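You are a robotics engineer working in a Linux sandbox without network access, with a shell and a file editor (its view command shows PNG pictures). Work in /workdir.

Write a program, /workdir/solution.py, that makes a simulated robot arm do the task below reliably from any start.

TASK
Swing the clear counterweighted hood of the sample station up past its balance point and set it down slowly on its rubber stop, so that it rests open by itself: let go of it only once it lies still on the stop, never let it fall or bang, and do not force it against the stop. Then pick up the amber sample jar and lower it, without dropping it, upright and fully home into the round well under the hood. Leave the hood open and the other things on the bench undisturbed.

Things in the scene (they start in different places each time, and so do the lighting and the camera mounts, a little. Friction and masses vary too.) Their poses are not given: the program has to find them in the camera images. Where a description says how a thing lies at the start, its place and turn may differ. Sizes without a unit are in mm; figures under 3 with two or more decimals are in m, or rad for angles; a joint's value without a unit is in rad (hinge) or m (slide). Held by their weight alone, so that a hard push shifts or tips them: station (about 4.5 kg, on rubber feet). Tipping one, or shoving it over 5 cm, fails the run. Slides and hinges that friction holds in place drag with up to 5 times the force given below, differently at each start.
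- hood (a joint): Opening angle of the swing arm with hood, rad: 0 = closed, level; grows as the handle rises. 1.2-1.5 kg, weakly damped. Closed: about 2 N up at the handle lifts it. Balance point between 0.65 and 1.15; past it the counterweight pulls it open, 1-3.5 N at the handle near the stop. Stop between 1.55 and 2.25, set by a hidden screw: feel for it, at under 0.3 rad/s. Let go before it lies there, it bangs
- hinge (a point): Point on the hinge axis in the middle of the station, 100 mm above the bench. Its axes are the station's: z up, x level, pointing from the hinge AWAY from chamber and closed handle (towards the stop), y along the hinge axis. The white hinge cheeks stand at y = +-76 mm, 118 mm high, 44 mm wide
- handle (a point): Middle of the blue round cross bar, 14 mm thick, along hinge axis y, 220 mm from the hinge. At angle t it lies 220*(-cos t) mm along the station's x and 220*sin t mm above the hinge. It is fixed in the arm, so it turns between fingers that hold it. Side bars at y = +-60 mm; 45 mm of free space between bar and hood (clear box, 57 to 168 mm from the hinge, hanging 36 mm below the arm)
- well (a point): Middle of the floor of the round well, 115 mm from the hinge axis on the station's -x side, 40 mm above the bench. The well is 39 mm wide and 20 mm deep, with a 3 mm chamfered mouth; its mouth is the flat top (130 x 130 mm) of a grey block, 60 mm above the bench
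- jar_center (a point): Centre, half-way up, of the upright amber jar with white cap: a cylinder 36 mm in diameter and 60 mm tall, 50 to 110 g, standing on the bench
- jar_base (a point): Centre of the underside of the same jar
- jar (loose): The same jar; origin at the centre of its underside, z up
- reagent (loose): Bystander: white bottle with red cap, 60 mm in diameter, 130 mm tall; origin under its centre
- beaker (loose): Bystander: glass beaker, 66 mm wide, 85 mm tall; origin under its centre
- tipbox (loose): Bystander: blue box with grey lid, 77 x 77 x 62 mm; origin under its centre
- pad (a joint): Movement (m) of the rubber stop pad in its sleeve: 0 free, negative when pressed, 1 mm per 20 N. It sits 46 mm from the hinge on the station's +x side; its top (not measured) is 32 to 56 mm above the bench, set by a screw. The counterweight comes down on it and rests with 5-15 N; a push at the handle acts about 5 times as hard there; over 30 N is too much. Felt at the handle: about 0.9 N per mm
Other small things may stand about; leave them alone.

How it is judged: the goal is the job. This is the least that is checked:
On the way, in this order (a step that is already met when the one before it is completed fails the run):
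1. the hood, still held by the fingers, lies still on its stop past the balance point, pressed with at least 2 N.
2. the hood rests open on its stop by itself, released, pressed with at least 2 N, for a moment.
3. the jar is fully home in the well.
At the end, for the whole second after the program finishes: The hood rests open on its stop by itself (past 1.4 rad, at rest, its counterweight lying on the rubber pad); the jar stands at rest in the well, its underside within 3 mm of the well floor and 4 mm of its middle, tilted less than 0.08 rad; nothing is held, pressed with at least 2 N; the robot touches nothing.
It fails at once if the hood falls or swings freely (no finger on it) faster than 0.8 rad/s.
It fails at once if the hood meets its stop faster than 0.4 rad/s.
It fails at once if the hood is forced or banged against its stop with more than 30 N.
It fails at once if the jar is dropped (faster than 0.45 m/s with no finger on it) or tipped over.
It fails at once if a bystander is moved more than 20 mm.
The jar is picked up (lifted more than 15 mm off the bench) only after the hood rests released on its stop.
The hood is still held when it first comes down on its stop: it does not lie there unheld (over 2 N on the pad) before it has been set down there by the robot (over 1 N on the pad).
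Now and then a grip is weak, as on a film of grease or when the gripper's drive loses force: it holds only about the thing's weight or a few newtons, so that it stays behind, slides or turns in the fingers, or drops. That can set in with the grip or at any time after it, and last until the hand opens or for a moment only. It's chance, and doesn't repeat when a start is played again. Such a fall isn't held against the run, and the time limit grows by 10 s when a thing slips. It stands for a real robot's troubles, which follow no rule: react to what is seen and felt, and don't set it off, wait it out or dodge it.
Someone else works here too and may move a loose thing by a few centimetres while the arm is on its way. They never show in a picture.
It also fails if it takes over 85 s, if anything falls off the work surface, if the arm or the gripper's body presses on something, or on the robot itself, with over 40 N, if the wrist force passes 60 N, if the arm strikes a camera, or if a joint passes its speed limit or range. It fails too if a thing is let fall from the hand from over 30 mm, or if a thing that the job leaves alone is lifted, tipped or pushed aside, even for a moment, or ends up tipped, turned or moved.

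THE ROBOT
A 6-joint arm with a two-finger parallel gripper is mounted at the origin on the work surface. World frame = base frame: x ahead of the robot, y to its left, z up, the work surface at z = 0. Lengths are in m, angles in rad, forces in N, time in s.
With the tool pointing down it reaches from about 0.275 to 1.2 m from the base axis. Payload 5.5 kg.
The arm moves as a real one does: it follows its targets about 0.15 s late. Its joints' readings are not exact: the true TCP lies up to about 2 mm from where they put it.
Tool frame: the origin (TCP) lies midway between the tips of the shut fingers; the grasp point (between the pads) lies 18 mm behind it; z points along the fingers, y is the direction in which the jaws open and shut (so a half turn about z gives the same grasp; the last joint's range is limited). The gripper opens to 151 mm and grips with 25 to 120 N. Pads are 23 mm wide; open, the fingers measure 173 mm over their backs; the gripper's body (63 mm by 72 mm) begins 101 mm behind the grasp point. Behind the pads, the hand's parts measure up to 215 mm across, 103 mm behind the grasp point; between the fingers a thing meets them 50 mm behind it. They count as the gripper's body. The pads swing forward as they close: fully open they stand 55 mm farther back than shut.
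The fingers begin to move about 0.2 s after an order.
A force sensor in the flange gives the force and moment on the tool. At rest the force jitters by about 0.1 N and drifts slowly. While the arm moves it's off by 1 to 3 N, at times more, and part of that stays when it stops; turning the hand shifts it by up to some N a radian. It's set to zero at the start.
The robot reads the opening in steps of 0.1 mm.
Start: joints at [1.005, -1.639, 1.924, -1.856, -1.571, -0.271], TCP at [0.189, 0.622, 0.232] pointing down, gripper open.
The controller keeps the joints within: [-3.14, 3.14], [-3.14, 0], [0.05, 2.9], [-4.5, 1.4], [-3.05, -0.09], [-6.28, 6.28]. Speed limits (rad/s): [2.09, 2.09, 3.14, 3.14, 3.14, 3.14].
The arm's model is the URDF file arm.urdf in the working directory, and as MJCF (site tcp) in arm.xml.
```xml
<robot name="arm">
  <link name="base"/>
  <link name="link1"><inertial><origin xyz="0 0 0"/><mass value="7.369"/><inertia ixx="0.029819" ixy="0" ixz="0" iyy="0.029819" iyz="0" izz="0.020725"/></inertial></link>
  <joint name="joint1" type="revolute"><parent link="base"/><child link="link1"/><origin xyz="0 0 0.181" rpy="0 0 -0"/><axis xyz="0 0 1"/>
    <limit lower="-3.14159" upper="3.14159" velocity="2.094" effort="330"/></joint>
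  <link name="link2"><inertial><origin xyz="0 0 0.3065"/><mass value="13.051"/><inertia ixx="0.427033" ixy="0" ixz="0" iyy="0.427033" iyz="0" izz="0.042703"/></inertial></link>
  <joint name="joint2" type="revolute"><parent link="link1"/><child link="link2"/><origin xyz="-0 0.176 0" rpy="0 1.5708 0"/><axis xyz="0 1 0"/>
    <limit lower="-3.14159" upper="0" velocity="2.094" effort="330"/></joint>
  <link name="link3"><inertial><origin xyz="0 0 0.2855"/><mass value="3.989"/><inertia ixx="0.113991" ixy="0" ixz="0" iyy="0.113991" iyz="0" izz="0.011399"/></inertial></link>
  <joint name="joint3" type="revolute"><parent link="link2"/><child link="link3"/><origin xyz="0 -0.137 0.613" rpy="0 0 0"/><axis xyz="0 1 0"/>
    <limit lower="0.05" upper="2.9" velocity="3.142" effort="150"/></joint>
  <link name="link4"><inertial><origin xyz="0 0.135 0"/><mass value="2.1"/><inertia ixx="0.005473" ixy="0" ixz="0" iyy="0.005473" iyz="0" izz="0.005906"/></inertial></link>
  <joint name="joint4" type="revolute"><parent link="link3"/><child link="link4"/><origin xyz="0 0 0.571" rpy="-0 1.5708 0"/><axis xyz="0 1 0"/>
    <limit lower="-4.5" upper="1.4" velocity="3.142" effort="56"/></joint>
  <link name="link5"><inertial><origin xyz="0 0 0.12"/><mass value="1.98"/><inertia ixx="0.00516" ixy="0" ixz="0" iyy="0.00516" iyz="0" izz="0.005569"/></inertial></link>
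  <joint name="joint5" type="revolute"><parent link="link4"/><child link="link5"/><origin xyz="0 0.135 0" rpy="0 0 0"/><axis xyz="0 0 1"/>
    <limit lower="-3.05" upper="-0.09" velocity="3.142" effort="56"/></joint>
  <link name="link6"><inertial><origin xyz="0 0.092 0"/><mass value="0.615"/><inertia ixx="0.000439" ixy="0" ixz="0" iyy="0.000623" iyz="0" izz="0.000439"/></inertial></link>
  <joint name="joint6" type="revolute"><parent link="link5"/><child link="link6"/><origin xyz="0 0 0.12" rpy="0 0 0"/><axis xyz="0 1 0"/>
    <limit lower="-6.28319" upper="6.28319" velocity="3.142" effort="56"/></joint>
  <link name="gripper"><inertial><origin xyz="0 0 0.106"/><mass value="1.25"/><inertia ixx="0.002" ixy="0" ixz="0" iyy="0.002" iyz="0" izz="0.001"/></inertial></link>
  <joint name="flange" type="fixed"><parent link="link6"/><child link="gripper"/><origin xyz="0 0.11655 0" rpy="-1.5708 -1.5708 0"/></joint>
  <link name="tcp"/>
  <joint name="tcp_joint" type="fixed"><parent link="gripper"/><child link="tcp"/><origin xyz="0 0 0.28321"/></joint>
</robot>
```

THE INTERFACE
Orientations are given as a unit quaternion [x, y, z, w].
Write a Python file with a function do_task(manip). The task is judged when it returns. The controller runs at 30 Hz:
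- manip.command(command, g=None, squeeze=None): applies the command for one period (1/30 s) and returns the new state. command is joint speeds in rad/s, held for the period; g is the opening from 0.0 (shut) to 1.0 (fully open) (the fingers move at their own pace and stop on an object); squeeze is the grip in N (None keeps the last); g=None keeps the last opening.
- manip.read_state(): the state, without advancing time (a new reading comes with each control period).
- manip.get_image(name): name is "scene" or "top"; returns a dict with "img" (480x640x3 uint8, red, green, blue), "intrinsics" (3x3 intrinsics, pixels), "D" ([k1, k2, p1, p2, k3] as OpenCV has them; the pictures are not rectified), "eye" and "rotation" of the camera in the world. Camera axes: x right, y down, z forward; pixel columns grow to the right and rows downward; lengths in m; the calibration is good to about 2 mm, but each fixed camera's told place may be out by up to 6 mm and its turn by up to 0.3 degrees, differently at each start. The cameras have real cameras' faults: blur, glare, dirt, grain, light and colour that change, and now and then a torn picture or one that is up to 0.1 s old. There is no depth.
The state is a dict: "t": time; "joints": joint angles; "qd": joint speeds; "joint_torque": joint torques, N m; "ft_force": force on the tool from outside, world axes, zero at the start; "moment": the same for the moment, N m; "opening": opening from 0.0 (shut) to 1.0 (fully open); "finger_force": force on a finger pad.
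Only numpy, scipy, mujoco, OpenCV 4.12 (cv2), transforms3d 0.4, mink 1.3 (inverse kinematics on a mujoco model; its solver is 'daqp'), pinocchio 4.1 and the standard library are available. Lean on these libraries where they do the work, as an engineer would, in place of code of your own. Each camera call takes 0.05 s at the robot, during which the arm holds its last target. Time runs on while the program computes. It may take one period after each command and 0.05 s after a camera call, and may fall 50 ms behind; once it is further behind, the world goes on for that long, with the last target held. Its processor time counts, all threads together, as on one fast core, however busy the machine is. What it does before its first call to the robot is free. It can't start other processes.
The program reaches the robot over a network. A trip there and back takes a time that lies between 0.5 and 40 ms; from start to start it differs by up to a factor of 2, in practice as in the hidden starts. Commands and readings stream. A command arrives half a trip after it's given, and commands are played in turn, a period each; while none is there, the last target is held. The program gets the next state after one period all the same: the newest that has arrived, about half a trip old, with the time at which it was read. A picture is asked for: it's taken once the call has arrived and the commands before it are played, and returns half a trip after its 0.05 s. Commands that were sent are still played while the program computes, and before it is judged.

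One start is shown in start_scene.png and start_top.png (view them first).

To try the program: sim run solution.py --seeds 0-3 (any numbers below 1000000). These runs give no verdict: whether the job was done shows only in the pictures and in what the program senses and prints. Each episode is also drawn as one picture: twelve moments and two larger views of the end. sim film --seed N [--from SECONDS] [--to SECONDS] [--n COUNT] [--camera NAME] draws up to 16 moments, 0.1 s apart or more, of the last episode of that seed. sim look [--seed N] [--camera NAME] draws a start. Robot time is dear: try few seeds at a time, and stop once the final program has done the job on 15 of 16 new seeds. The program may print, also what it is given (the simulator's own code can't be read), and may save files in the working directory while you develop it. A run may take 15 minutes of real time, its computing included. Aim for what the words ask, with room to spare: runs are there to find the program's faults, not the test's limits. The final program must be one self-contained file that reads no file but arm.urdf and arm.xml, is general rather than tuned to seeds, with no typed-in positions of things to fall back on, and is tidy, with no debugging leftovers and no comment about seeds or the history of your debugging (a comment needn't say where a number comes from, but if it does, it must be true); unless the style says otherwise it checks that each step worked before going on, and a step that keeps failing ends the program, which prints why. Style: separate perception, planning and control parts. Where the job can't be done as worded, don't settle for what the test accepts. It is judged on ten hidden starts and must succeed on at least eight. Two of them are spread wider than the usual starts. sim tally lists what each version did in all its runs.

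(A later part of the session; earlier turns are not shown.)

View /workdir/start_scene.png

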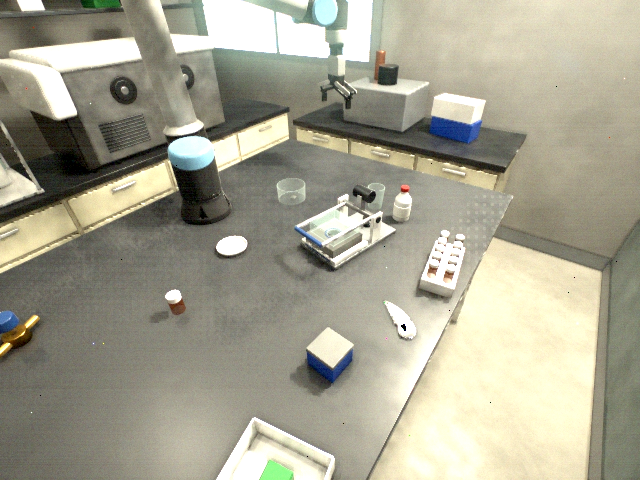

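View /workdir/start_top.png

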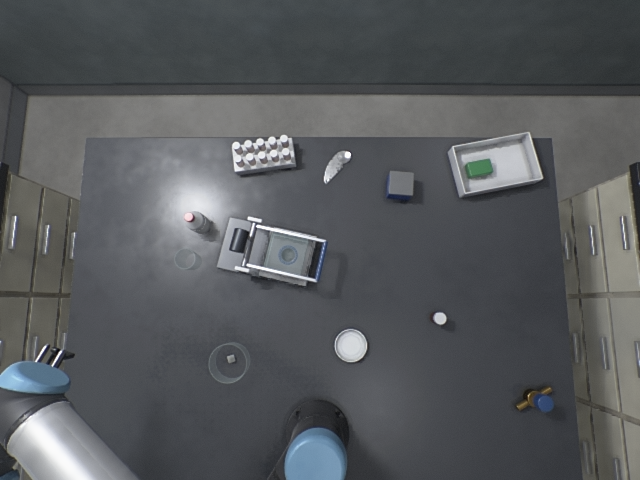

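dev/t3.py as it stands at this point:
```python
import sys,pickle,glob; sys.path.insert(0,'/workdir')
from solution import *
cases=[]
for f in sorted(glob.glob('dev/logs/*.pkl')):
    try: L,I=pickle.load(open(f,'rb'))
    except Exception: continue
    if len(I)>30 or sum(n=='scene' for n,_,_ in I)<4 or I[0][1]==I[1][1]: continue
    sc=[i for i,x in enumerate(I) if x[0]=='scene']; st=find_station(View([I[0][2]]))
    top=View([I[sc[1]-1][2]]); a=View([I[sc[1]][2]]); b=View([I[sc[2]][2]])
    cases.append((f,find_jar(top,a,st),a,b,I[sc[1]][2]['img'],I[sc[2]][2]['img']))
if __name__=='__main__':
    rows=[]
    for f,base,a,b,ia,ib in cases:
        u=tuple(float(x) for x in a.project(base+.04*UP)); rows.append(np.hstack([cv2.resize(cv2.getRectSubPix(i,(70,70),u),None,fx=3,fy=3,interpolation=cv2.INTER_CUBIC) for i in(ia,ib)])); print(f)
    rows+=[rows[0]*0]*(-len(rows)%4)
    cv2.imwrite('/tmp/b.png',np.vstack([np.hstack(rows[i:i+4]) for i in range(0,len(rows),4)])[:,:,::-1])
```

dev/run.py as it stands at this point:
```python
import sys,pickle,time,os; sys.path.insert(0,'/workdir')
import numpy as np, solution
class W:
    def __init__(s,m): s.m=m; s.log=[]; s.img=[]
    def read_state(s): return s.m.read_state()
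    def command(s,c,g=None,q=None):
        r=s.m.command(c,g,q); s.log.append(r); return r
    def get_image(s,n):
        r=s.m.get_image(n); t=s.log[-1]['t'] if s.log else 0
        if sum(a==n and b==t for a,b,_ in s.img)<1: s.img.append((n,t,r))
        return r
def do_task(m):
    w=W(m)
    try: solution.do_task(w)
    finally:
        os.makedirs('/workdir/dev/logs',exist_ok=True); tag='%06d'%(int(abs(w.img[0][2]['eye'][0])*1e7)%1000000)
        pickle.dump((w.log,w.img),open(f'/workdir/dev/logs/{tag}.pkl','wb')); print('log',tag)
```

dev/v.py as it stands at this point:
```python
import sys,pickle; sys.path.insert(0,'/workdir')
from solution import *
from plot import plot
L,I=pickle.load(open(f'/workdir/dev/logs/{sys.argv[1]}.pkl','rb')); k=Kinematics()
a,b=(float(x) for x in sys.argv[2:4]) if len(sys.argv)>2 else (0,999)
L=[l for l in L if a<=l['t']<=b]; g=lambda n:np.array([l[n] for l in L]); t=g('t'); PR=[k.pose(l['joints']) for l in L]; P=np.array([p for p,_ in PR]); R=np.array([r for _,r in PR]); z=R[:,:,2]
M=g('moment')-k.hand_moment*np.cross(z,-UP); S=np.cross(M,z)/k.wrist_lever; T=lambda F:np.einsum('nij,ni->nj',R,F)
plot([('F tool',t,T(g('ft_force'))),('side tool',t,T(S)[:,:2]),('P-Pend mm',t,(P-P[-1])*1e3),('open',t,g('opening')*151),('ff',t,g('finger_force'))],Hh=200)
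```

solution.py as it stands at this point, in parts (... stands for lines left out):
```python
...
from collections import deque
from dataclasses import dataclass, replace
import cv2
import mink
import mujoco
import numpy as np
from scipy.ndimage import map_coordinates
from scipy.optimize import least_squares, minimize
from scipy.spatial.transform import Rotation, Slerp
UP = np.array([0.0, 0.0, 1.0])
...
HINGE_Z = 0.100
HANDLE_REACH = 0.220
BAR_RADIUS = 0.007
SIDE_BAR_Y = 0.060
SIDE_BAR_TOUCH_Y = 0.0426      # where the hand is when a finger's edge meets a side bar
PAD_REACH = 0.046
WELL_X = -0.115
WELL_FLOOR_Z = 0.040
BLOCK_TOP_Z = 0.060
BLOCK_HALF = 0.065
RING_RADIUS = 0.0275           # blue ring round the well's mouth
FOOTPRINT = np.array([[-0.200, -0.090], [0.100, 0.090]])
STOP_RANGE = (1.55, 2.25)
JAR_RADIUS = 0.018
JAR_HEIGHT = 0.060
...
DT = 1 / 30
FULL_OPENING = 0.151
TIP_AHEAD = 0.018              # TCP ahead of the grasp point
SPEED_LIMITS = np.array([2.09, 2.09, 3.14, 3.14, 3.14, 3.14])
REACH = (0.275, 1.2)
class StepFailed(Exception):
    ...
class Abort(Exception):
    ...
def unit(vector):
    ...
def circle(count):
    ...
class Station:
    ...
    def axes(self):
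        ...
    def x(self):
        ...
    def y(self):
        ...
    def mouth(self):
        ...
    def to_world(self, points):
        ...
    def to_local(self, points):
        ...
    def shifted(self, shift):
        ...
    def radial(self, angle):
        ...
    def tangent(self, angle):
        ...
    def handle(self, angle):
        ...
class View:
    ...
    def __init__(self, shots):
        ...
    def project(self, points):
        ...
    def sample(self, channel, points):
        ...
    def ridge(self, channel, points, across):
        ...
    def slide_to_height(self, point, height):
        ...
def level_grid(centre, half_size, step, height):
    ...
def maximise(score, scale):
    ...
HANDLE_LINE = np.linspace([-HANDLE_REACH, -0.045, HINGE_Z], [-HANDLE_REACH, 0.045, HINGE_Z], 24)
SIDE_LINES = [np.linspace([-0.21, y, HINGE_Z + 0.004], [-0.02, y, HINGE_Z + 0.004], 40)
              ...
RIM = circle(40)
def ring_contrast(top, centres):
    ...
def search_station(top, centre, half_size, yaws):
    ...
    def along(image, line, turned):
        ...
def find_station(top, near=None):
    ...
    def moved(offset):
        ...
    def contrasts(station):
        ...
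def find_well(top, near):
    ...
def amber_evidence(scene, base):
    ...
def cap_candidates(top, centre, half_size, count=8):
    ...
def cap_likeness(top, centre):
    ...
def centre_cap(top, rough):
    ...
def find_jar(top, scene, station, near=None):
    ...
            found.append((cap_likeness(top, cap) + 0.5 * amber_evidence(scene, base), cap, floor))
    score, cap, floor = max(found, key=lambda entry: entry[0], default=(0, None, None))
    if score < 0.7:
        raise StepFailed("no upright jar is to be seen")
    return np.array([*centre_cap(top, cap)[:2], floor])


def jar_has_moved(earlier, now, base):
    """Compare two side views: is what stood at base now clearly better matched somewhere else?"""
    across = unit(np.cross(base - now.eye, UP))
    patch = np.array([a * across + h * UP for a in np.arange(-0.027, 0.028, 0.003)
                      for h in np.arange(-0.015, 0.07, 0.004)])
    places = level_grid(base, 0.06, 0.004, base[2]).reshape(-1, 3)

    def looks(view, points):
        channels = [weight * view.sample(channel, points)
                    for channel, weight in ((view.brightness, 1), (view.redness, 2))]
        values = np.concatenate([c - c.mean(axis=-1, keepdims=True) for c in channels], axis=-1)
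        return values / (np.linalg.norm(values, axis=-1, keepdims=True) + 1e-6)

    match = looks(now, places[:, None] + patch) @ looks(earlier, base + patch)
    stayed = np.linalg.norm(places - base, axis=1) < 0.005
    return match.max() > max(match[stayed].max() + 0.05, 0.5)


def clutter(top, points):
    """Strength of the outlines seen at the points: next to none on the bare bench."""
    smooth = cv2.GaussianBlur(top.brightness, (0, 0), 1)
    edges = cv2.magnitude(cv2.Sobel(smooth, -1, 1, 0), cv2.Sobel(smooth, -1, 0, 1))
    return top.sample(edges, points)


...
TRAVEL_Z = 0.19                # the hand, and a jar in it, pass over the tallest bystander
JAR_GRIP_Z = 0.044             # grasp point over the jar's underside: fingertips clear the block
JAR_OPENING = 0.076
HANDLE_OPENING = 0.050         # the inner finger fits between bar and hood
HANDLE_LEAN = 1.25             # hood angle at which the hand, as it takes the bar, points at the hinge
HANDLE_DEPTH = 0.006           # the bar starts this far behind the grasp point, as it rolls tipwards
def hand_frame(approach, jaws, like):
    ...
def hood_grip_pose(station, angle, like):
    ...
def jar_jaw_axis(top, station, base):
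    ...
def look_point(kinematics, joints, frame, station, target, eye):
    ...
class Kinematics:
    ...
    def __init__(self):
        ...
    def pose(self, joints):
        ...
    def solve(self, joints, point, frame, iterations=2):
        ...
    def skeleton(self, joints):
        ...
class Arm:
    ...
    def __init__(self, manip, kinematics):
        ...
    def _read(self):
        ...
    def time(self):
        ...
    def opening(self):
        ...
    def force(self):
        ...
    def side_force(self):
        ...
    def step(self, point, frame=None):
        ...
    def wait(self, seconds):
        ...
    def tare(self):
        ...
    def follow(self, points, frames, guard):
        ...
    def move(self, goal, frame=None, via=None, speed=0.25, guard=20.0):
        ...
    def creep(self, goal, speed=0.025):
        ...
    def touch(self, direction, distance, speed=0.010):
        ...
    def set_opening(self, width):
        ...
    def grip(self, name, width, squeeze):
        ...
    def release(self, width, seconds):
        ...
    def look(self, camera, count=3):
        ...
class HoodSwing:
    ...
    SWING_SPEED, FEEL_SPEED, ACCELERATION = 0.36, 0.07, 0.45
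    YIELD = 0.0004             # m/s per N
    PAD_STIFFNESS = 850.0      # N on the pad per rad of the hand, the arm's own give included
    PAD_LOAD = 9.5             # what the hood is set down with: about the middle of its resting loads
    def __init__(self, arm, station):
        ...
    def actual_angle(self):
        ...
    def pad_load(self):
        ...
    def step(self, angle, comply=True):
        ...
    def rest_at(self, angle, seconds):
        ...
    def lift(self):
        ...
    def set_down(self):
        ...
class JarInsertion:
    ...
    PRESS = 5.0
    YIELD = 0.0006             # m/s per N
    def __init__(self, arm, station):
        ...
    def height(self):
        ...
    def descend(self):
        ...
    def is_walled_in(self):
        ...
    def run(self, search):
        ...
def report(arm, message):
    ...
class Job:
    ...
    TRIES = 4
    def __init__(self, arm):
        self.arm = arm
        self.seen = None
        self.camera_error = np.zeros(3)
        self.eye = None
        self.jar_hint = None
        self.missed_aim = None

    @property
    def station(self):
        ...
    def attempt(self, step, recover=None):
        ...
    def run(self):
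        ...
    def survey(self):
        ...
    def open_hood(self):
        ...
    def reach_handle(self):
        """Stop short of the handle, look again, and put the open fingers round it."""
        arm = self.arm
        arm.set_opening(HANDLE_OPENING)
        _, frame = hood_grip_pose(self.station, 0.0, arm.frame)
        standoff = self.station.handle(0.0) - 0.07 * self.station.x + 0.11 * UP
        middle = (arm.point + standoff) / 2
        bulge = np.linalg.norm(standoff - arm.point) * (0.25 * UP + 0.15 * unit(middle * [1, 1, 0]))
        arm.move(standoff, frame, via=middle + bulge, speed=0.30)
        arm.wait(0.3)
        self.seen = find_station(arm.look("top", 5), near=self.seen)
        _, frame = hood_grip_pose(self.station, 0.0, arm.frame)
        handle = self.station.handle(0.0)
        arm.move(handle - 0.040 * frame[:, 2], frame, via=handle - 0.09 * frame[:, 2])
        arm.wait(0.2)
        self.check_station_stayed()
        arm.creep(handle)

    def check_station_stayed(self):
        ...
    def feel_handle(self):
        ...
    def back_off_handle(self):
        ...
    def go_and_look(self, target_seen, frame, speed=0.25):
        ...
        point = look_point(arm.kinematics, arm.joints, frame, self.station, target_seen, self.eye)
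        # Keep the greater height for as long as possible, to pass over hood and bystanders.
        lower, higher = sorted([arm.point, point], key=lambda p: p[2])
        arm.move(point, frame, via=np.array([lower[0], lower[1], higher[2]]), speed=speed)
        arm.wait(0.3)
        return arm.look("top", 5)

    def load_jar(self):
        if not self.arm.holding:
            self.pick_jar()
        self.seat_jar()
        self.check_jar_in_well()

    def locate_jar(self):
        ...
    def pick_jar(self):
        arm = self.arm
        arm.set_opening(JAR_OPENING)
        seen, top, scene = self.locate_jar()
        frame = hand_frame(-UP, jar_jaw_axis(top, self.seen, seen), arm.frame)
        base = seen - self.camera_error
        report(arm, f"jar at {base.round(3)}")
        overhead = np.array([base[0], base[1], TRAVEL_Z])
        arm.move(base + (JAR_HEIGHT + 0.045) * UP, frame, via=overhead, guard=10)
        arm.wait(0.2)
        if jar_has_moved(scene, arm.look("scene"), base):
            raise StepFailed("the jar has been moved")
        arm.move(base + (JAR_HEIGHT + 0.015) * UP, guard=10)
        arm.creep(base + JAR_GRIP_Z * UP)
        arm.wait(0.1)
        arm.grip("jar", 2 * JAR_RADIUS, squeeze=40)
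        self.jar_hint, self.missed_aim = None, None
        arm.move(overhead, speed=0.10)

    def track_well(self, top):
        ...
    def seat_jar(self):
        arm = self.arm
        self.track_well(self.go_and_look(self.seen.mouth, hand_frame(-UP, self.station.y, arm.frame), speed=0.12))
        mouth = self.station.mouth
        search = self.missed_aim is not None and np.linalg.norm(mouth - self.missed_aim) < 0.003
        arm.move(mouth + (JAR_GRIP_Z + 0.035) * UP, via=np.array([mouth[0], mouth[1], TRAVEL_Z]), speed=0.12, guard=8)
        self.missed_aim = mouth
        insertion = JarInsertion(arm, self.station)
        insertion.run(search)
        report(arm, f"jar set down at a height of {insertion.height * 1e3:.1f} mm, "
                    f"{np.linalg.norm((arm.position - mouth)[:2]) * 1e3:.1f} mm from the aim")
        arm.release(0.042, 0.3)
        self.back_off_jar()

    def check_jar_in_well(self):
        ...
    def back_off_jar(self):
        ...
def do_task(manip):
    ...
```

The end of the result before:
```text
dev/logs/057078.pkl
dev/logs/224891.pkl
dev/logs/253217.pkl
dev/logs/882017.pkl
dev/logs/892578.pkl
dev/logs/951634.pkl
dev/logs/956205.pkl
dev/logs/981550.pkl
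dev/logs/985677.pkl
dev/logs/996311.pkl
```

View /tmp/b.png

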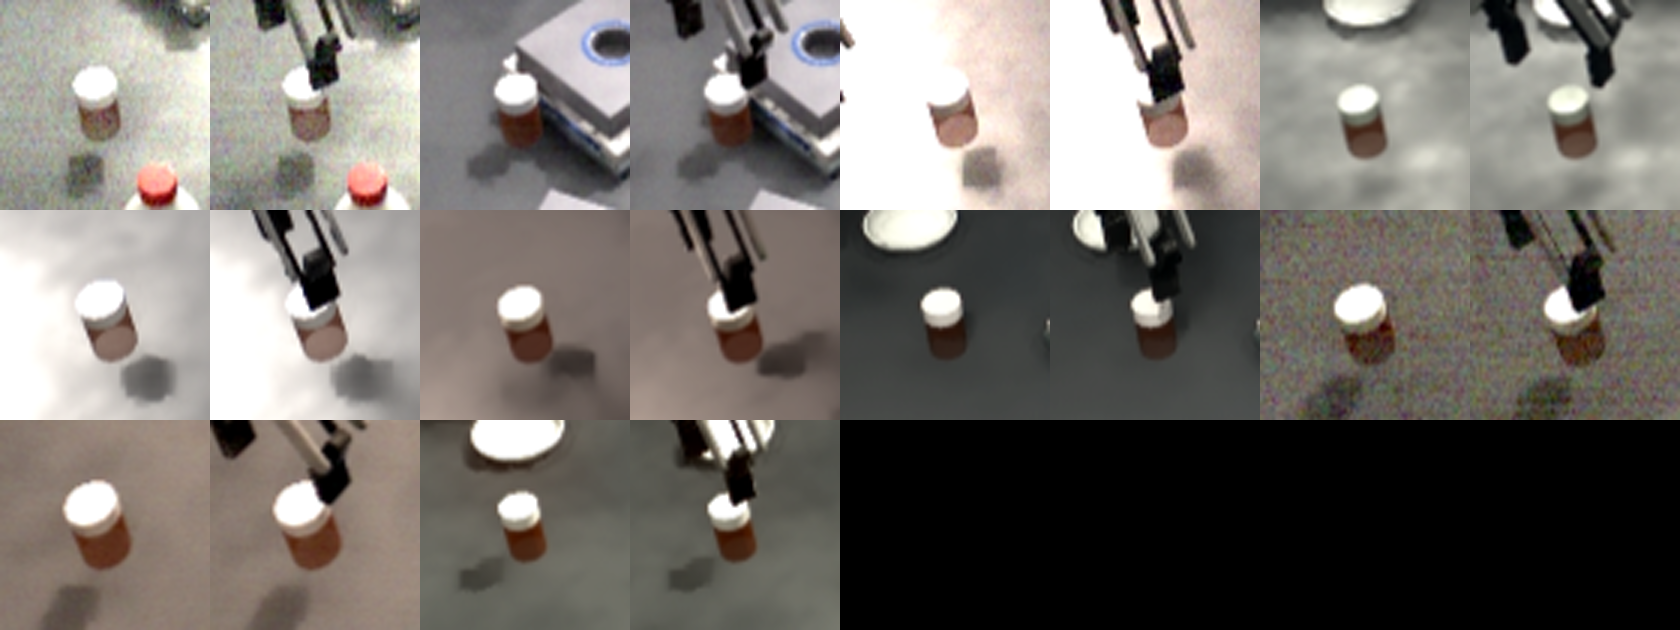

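```bash
cd /workdir; python - <<'E'
s=open('solution.py').read()
def rep(a,b):
    global s
    assert s.count(a)==1,a
    s=s.replace(a,b)
def between(a,b,new):
    global s
    i=s.index(a); j=s.index(b,i); s=s[:i]+new+s[j:]
between('def jar_has_moved','def clutter','''def has_moved(earlier, now, patch):
    """Is what the earlier view showed at the patch of points now clearly better matched elsewhere?"""
    def looks(view, points):
        channels = [view.sample(view.brightness, points), 2 * view.sample(view.redness, points)]
        values = np.concatenate([c - c.mean(axis=-1, keepdims=True) for c in channels], axis=-1)
        return values / (np.linalg.norm(values, axis=-1, keepdims=True) + 1e-6)

    shifts = level_grid(np.zeros(3), 0.048, 0.004, 0.0).reshape(-1, 3)
    match = looks(now, shifts[:, None] + patch) @ looks(earlier, patch)
    stayed = match[np.linalg.norm(shifts, axis=1) < 0.005].max()
    return match.max() > stayed + 0.05 or stayed < 0.5


def jar_patch(scene, base):
    """Points on and round the jar's lower half, which a hand above it does not hide from the side."""
    across = unit(np.cross(base - scene.eye, UP))
    return base + np.array([a * across + h * UP for a in np.arange(-0.030, 0.031, 0.003)
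                            for h in np.arange(-0.035, 0.026, 0.004)])


def block_patch(scene, mouth):
    """Points on and round the near half of the block, which a hand above it does not hide from the side."""
    points = level_grid(mouth, 0.09, 0.006, BLOCK_TOP_Z).reshape(-1, 3)
    return points[(points - mouth) @ (scene.eye - mouth) > 0]


''')
rep('''        self.missed_aim = None

    @property''','''        self.missed_aim = None
        self.doubted = None

    @property''')
rep('''        arm.wait(0.2)
        if jar_has_moved(scene, arm.look("scene"), base):
            raise StepFailed("the jar has been moved")
''','''        self.check_from_side("jar", base, scene, jar_patch(scene, base))
''')
rep('''    def load_jar(self):''','''    def check_from_side(self, name, place, earlier, patch):
        """With the hand over a thing, see that it is still there. A second look from the top overrules this."""
        if self.doubted is not None and np.linalg.norm(place - self.doubted) < 0.004:
            return
        self.arm.wait(0.1)
        if has_moved(earlier, self.arm.look("scene"), patch):
            self.doubted = place
            raise StepFailed(f"the {name} seems to have been moved")

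    def load_jar(self):''')
rep('''        mouth = self.station.mouth
        search''','''        mouth, scene = self.station.mouth, arm.look("scene")
        search''')
rep('''        self.missed_aim = mouth
''','''        self.check_from_side("station", mouth, scene, block_patch(scene, mouth))
        self.missed_aim = mouth
''')
rep("TRIES = 4","TRIES = 5")
open('solution.py','w').write(s)
E
cat > dev/t4.py <<'E'
from t3 import *
import copy
for f,base,a,b,ia,ib in cases:
    hits=[]
    for d in circle(8)*.018:
        c=copy.copy(a); c.eye=a.eye+d
        hits.append(has_moved(c,b,jar_patch(a,base+d)))
    t=__import__('time').process_time(); r=has_moved(a,b,jar_patch(a,base))
    print(f,r,sum(hits),round(__import__('time').process_time()-t,3))
E
python dev/t4.py; sim run dev/run.py --seeds 4,6,2,7,8,14 2>&1 | grep -v drawn
```

```text
dev/logs/057078.pkl False 8 0.022
dev/logs/224891.pkl False 8 0.022
dev/logs/253217.pkl False 8 0.023
dev/logs/882017.pkl False 8 0.023
dev/logs/892578.pkl False 8 0.023
dev/logs/951634.pkl False 8 0.025
dev/logs/956205.pkl False 8 0.024
dev/logs/981550.pkl False 8 0.024
dev/logs/985677.pkl False 8 0.024
dev/logs/996311.pkl False 8 0.023
seed 4: ran (56.43 s, 0.44 s of it while the program computed)
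  peaks (forces smoothed over 0.04 s; joint_speed as a share of its limit): {'wrist_N': 9.69, 'joint_speed': 0.58}
  printed:
    [  0.0 s] station at [0.636 0.184], yaw 1.31
    [ 13.6 s] camera error by touch: [-3.5 -0.7] mm
    [ 25.9 s] hood on its stop at 1.802 rad, with 9.8 N
    [ 28.2 s] hood rests open
    [ 32.3 s] jar at [ 0.489 -0.386  0.   ]
    [ 51.1 s] jar set down at a height of 40.6 mm, 0.4 mm from the aim
    [ 54.7 s] jar seen in the well, 1.4 mm from its middle
    [ 54.7 s] done
    log 892578
seed 6: ran (52.63 s, 0.61 s of it while the program computed)
  peaks (forces smoothed over 0.04 s; joint_speed as a share of its limit): {'wrist_N': 17.23, 'joint_speed': 0.61}
  printed:
    [  0.0 s] station at [0.553 0.155], yaw 1.48
    [ 13.9 s] camera error by touch: [-2.6  0. ] mm
    [ 23.6 s] hood on its stop at 1.622 rad, with 12.4 N
    [ 25.9 s] hood rests open
    [ 29.6 s] jar at [ 0.495 -0.341  0.   ]
    [ 47.2 s] jar set down at a height of 40.5 mm, 0.3 mm from the aim
    [ 50.9 s] jar seen in the well, 0.6 mm from its middle
    [ 50.9 s] done
    log 253217
seed 2: ran (68.07 s, 0.48 s of it while the program computed)
  peaks (forces smoothed over 0.04 s; joint_speed as a share of its limit): {'wrist_N': 9.37, 'joint_speed': 0.64}; upsets: ['station was moved 19 mm at 44.9 s']
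  printed:
    [  0.0 s] station at [0.642 0.094], yaw 1.33
    [ 15.5 s] camera error by touch: [8.3 1.2] mm
    [ 27.6 s] hood on its stop at 1.793 rad, with 12.0 N
    [ 29.9 s] hood rests open
    [ 33.5 s] jar at [ 0.394 -0.219  0.   ]
    [ 45.6 s] the station seems to have been moved
    [ 50.9 s] the station seems to have been moved
    [ 62.6 s] jar set down at a height of 40.8 mm, 0.2 mm from the aim
    [ 66.3 s] jar seen in the well, 1.1 mm from its middle
    [ 66.3 s] done
    log 996311
seed 7: stopped at 85.00 s: out of time (85.0 s, 0.52 s of it while the program computed)
  peaks (forces smoothed over 0.04 s; joint_speed as a share of its limit): {'wrist_N': 9.86, 'joint_speed': 0.74}
  printed:
    [  0.0 s] station at [0.465 0.044], yaw 1.40
    [ 14.6 s] camera error by touch: [ 2.  -0.9] mm
    [ 28.8 s] hood on its stop at 1.932 rad, with 12.5 N
    [ 31.1 s] hood rests open
    [ 34.5 s] jar at [ 0.521 -0.329  0.   ]
    [ 49.2 s] jar stopped at a height of 60.5 mm
    [ 50.9 s] the jar does not go into the well
    [ 59.7 s] jar stopped at a height of 60.6 mm
    [ 63.5 s] jar stopped at a height of 60.5 mm
    [ 67.2 s] jar stopped at a height of 60.5 mm
    [ 71.0 s] jar stopped at a height of 60.5 mm
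    [ 74.9 s] jar stopped at a height of 60.5 mm
    [ 78.7 s] jar stopped at a height of 60.5 mm
    [ 80.4 s] the jar does not go into the well
    log 849980
seed 8: ran (56.85 s, 0.53 s of it while the program computed)
  peaks (forces smoothed over 0.04 s; joint_speed as a share of its limit): {'wrist_N': 9.58, 'joint_speed': 0.58}; upsets: ['station was moved 16 mm at 39.8 s']
  printed:
    [  0.0 s] station at [0.493 0.038], yaw 1.73
    [ 14.5 s] camera error by touch: [ 1.8 -2.6] mm
    [ 25.0 s] hood on its stop at 1.676 rad, with 12.5 N
    [ 27.3 s] hood rests open
    [ 30.5 s] jar at [ 0.477 -0.339  0.   ]
    [ 40.3 s] the station seems to have been moved
    [ 51.6 s] jar set down at a height of 40.5 mm, 0.3 mm from the aim
    [ 55.1 s] jar seen in the well, 0.9 mm from its middle
    [ 55.1 s] done
    log 201546
seed 14: stopped at 85.00 s: out of time (85.0 s, 0.47 s of it while the program computed)
  peaks (forces smoothed over 0.04 s; joint_speed as a share of its limit): {'wrist_N': 9.09, 'joint_speed': 0.69}
  printed:
    [  0.0 s] station at [0.557 0.133], yaw 1.79
    [ 15.3 s] camera error by touch: [-0.3  7.6] mm
    [ 27.2 s] hood on its stop at 1.780 rad, with 12.1 N
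    [ 29.6 s] hood rests open
    [ 33.1 s] jar at [ 0.372 -0.22   0.   ]
    [ 47.4 s] jar stopped at a height of 60.6 mm
    [ 49.1 s] the jar does not go into the well
    [ 58.6 s] jar stopped at a height of 60.7 mm
    [ 62.4 s] jar stopped at a height of 60.7 mm
    [ 66.1 s] jar stopped at a height of 60.7 mm
    [ 69.8 s] jar stopped at a height of 60.7 mm
    [ 73.5 s] jar stopped at a height of 60.7 mm
    [ 77.3 s] jar stopped at a height of 60.7 mm
    [ 79.0 s] the jar does not go into the well
    log 193565
6 run
```

```bash
cd /workdir; cat > dev/t5.py <<'E'
import sys,pickle; sys.path.insert(0,'/workdir')
from solution import *
rows=[]
for tag in sys.argv[1:]:
    L,I=pickle.load(open(f'dev/logs/{tag}.pkl','rb')); st=find_station(View([I[0][2]])); ims=[]
    for n,t,r in I:
        if n!='top': continue
        v=View([r]); w=find_well(v,st.mouth); g=level_grid(st.mouth,.06,.002,.06).reshape(-1,3)
        print(tag,round(t,1),None if w is None else ((w-st.mouth)*1e3).round(1),np.percentile(ring_contrast(v,g),30,axis=-1).max().round(3))
        u=tuple(float(x) for x in v.project(st.mouth)); ims.append(cv2.resize(cv2.getRectSubPix(r['img'],(110,110),u),None,fx=2,fy=2,interpolation=cv2.INTER_CUBIC))
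    ims=(ims+[ims[0]*0]*9)[:9]; rows.append(np.hstack(ims))
cv2.imwrite('/tmp/b.png',np.vstack(rows)[:,:,::-1])
E
ls -la dev/logs | tail -20; python dev/t5.py 849980 193565 996311; python dev/v.py 253217 7 17
```

View /tmp/b.png

View /tmp/p.png

```text
total 278592
drwxr-xr-x 2 agent agent     4096 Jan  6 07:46 .
drwxr-xr-x 4 agent agent     4096 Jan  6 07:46 ..
-rw-r--r-- 1 agent agent 11627802 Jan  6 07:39 057078.pkl
-rw-r--r-- 1 agent agent 34684426 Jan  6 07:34 077897.pkl
-rw-r--r-- 1 agent agent 34736172 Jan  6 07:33 126609.pkl
-rw-r--r-- 1 agent agent 17536715 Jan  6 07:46 193565.pkl
-rw-r--r-- 1 agent agent 16272751 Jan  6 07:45 201546.pkl
-rw-r--r-- 1 agent agent 13555029 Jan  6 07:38 224891.pkl
-rw-r--r-- 1 agent agent 34650972 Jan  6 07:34 250085.pkl
-rw-r--r-- 1 agent agent 13464772 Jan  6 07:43 253217.pkl
-rw-r--r-- 1 agent agent 17537493 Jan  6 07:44 849980.pkl
-rw-r--r-- 1 agent agent 11680326 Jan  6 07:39 882017.pkl
-rw-r--r-- 1 agent agent 13512628 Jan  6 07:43 892578.pkl
-rw-r--r-- 1 agent agent 11690051 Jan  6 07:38 951634.pkl
-rw-r--r-- 1 agent agent 11641417 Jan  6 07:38 956205.pkl
-rw-r--r-- 1 agent agent 11704833 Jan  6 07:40 981550.pkl
-rw-r--r-- 1 agent agent 12702294 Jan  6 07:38 985677.pkl
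-rw-r--r-- 1 agent agent 18243555 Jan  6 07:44 996311.pkl
849980 0 [-2.2 -0.3  0. ] 0.048
849980 4.3 [-2.2 -0.3  0. ] 0.044
849980 5.7 [-2.2 -0.4  0. ] 0.044
849980 14.6 [-2.2 -0.3  0. ] 0.044
849980 31.1 [-3.1 -0.4  0. ] 0.078
849980 34.5 [-2.9 -0.4  0. ] 0.082
849980 42.8 [-2.9 -0.4  0. ] 0.083
849980 53.3 [-2.9 -0.3  0. ] 0.082
849980 82.8 [-2.9 -0.4  0. ] 0.082
193565 0 [-0.8 -1.1  0. ] 0.044
193565 4.3 [-0.8 -0.9  0. ] 0.04
193565 5.7 [-0.8 -1.   0. ] 0.041
193565 15.3 [-0.9 -0.9  0. ] 0.041
193565 29.6 [-1.  -0.9  0. ] 0.072
193565 33.1 [-0.9 -0.9  0. ] 0.069
193565 40.6 [-0.9 -0.9  0. ] 0.069
193565 51.9 [-0.9 -0.9  0. ] 0.067
193565 81.8 [-0.9 -0.7  0. ] 0.068
996311 0 [0.3 1.2 0. ] 0.038
996311 4.3 [0.2 1.1 0. ] 0.036
996311 5.7 [0.3 1.2 0. ] 0.035
996311 15.5 [0.2 1.5 0. ] 0.033
996311 29.9 [0.2 0.8 0. ] 0.069
996311 33.5 [0.2 0.8 0. ] 0.077
996311 43.1 [0.4 1.  0. ] 0.07
996311 48.5 [17.  -8.1  0. ] 0.07
996311 53.8 [17.  -8.1  0. ] 0.071
996311 66.3 [18.  -8.1  0. ] 0.071
```

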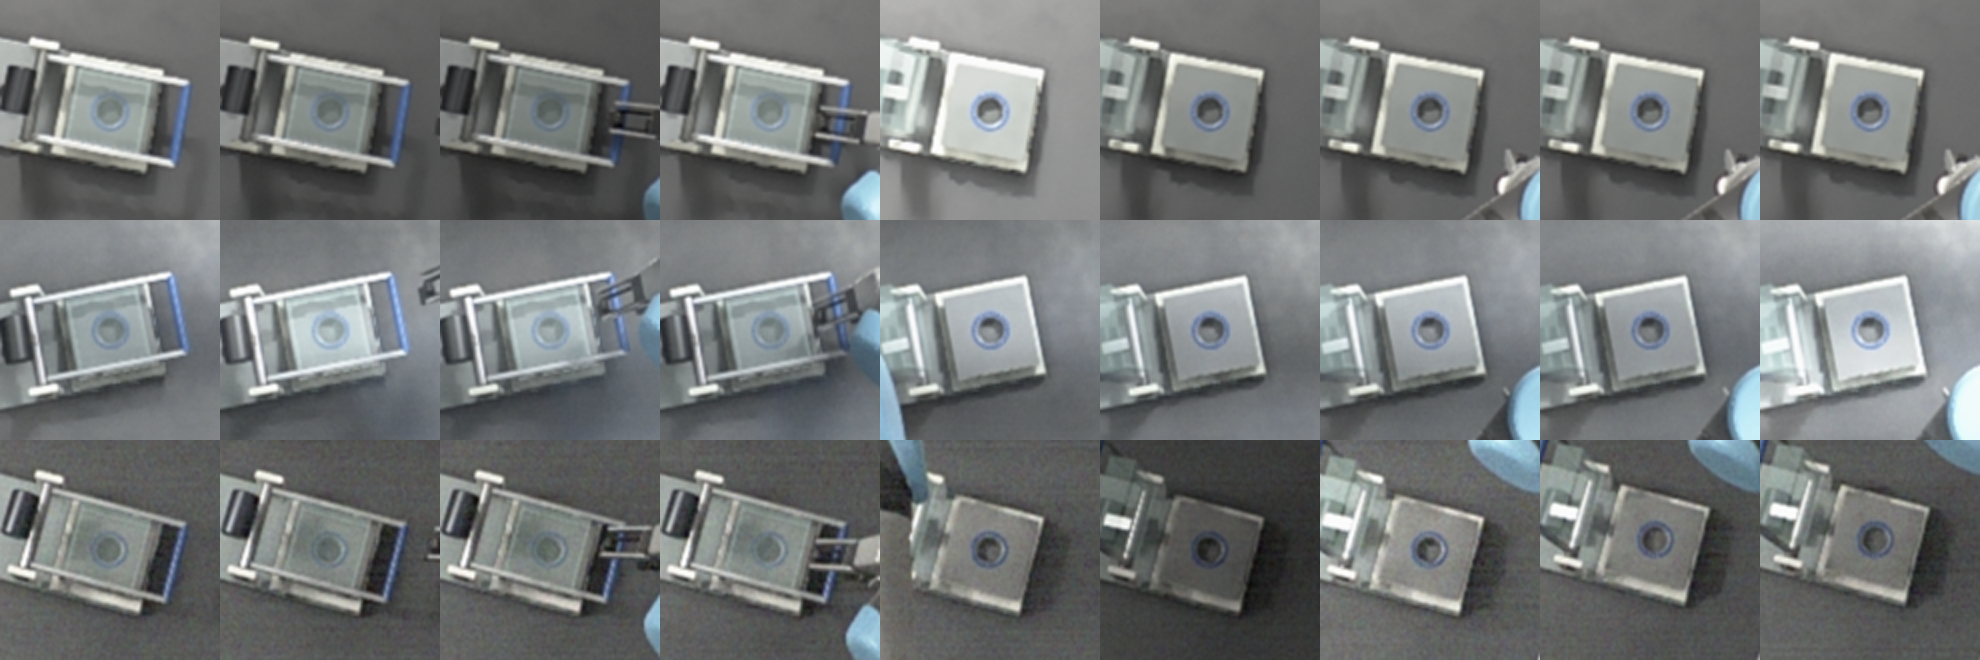

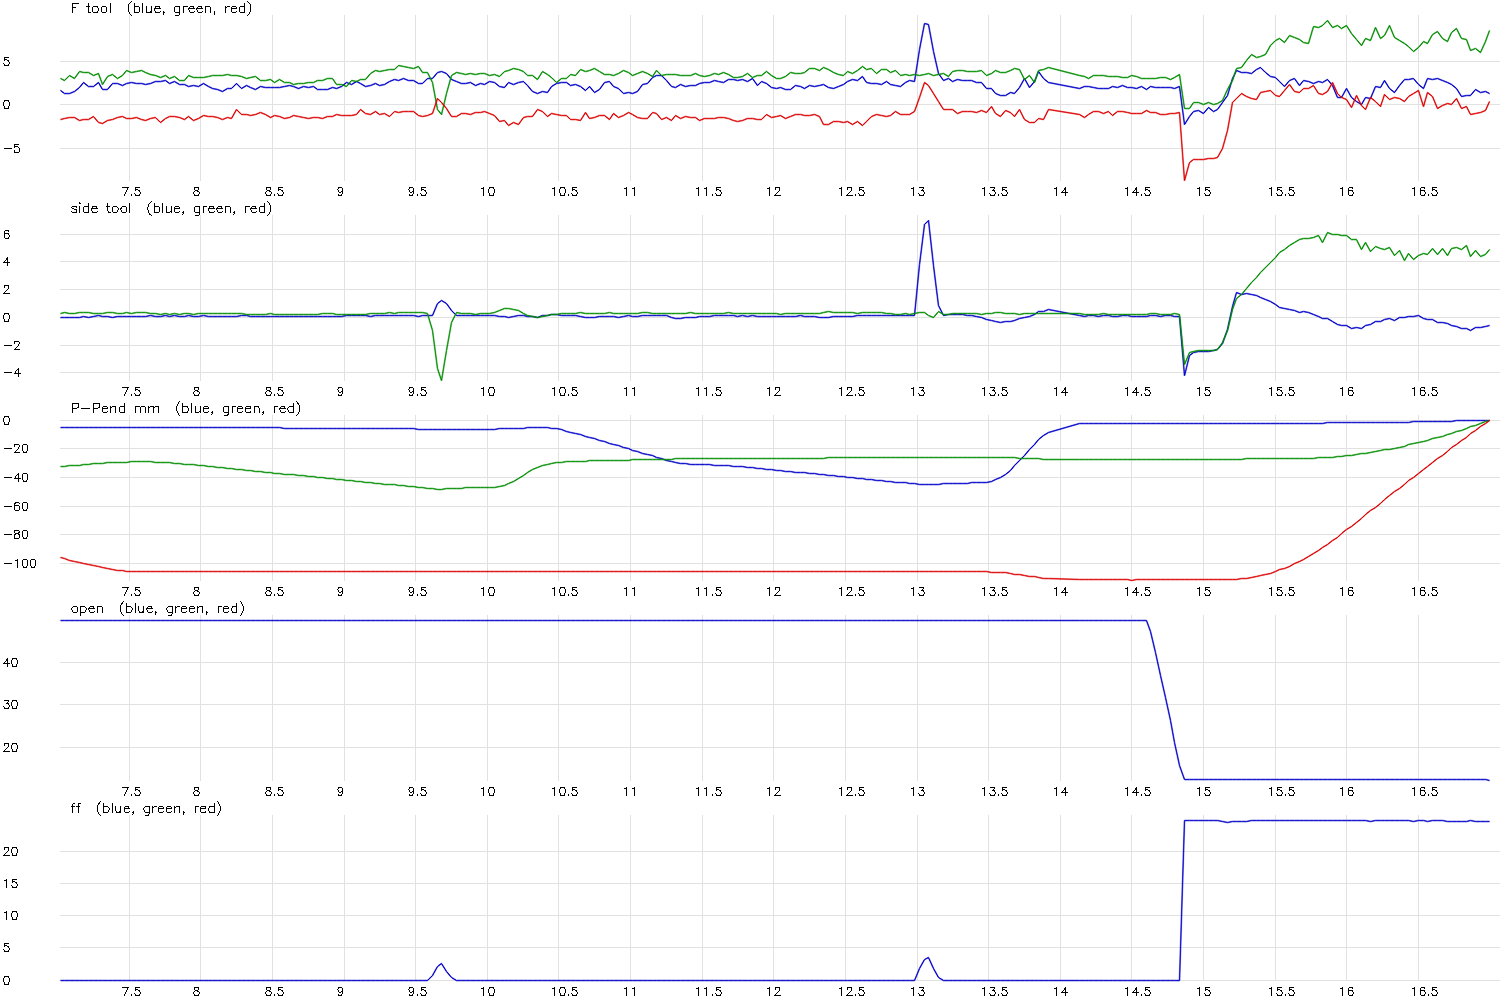

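```bash
cd /workdir; python - <<'E'
import pickle
from solution import *
k=Kinematics()
for tag,ts in (('849980',(37,38,49.1,59.6,63.4,67.1)),('193565',(35.6,36.5,47.3,58.5))):
    L,I=pickle.load(open(f'dev/logs/{tag}.pkl','rb')); st=find_station(View([I[0][2]])); print(st.mouth)
    for t in ts:
        l=min(L,key=lambda l:abs(l['t']-t)); p,R=k.pose(l['joints']); print(t,p.round(4),R[:,2].round(3),R[:,1].round(2),round(l['opening']*151,1),round(l['finger_force'],1),l['joints'].round(2))
    ims=[]
    for n,t,r in I:
        if n=='scene' and t>33:
            v=View([r]); l=min(L,key=lambda l:abs(l['t']-t)); u=tuple(float(x) for x in v.project(k.pose(l['joints'])[0]-.04*UP)); ims.append(cv2.resize(cv2.getRectSubPix(r['img'],(80,80),u),None,fx=4,fy=4,interpolation=cv2.INTER_CUBIC))
    cv2.imwrite(f'/tmp/{tag}.png',np.hstack(ims[:6])[:,:,::-1])
cv2.imwrite('/tmp/b.png',np.vstack([cv2.imread(f'/tmp/{t}.png') for t in('849980','193565')]))
E
python dev/v.py 849980 35 52
```

View /tmp/b.png

View /tmp/p.png

```text
[ 0.44537006 -0.06930641  0.06      ]
37 [ 0.5213 -0.329   0.0787] [-0.  0. -1.] [ 0.99 -0.17 -0.  ] 76.0 0.0 [-0.85 -1.56  2.18 -2.19 -1.57 -2.25]
38 [ 0.5214 -0.3292  0.0534] [-0.  0. -1.] [ 0.99 -0.17 -0.  ] 76.0 0.0 [-0.85 -1.53  2.2  -2.25 -1.57 -2.25]
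49.1 [ 0.4405 -0.0688  0.1045] [ 0.001 -0.    -1.   ] [ 0.99 -0.17  0.  ] 34.3 40.9 [-0.56 -1.93  2.42 -2.06 -1.57 -1.96]
59.6 [ 0.4415 -0.0628  0.1046] [ 0. -0. -1.] [ 0.99 -0.17  0.  ] 34.3 40.8 [-0.54 -1.93  2.42 -2.06 -1.57 -1.94]
63.4 [ 0.4359 -0.0649  0.1046] [ 0. -0. -1.] [ 0.99 -0.17  0.  ] 34.3 40.8 [-0.55 -1.94  2.42 -2.06 -1.57 -1.95]
67.1 [ 0.4349 -0.0708  0.1046] [ 0. -0. -1.] [ 0.99 -0.17  0.  ] 34.3 40.9 [-0.57 -1.94  2.42 -2.06 -1.57 -1.97]
[0.58212448 0.02119786 0.06      ]
35.6 [ 0.3725 -0.2202  0.1014] [ 0. -0. -1.] [0.98 0.22 0.  ] 76.0 0.0 [-0.95 -1.95  2.44 -2.06 -1.57 -2.74]
36.5 [ 0.3723 -0.22    0.0632] [-0.  0. -1.] [ 0.98  0.22 -0.  ] 76.0 0.0 [-0.95 -1.9   2.49 -2.16 -1.57 -2.74]
47.3 [0.5817 0.0128 0.1046] [ 0.001 -0.    -1.   ] [0.98 0.22 0.  ] 34.4 40.8 [-0.28 -1.65  2.21 -2.14 -1.57 -2.08]
58.5 [0.5803 0.0185 0.1047] [ 0.001 -0.    -1.   ] [0.98 0.22 0.  ] 34.3 40.7 [-0.27 -1.65  2.22 -2.14 -1.57 -2.07]
```

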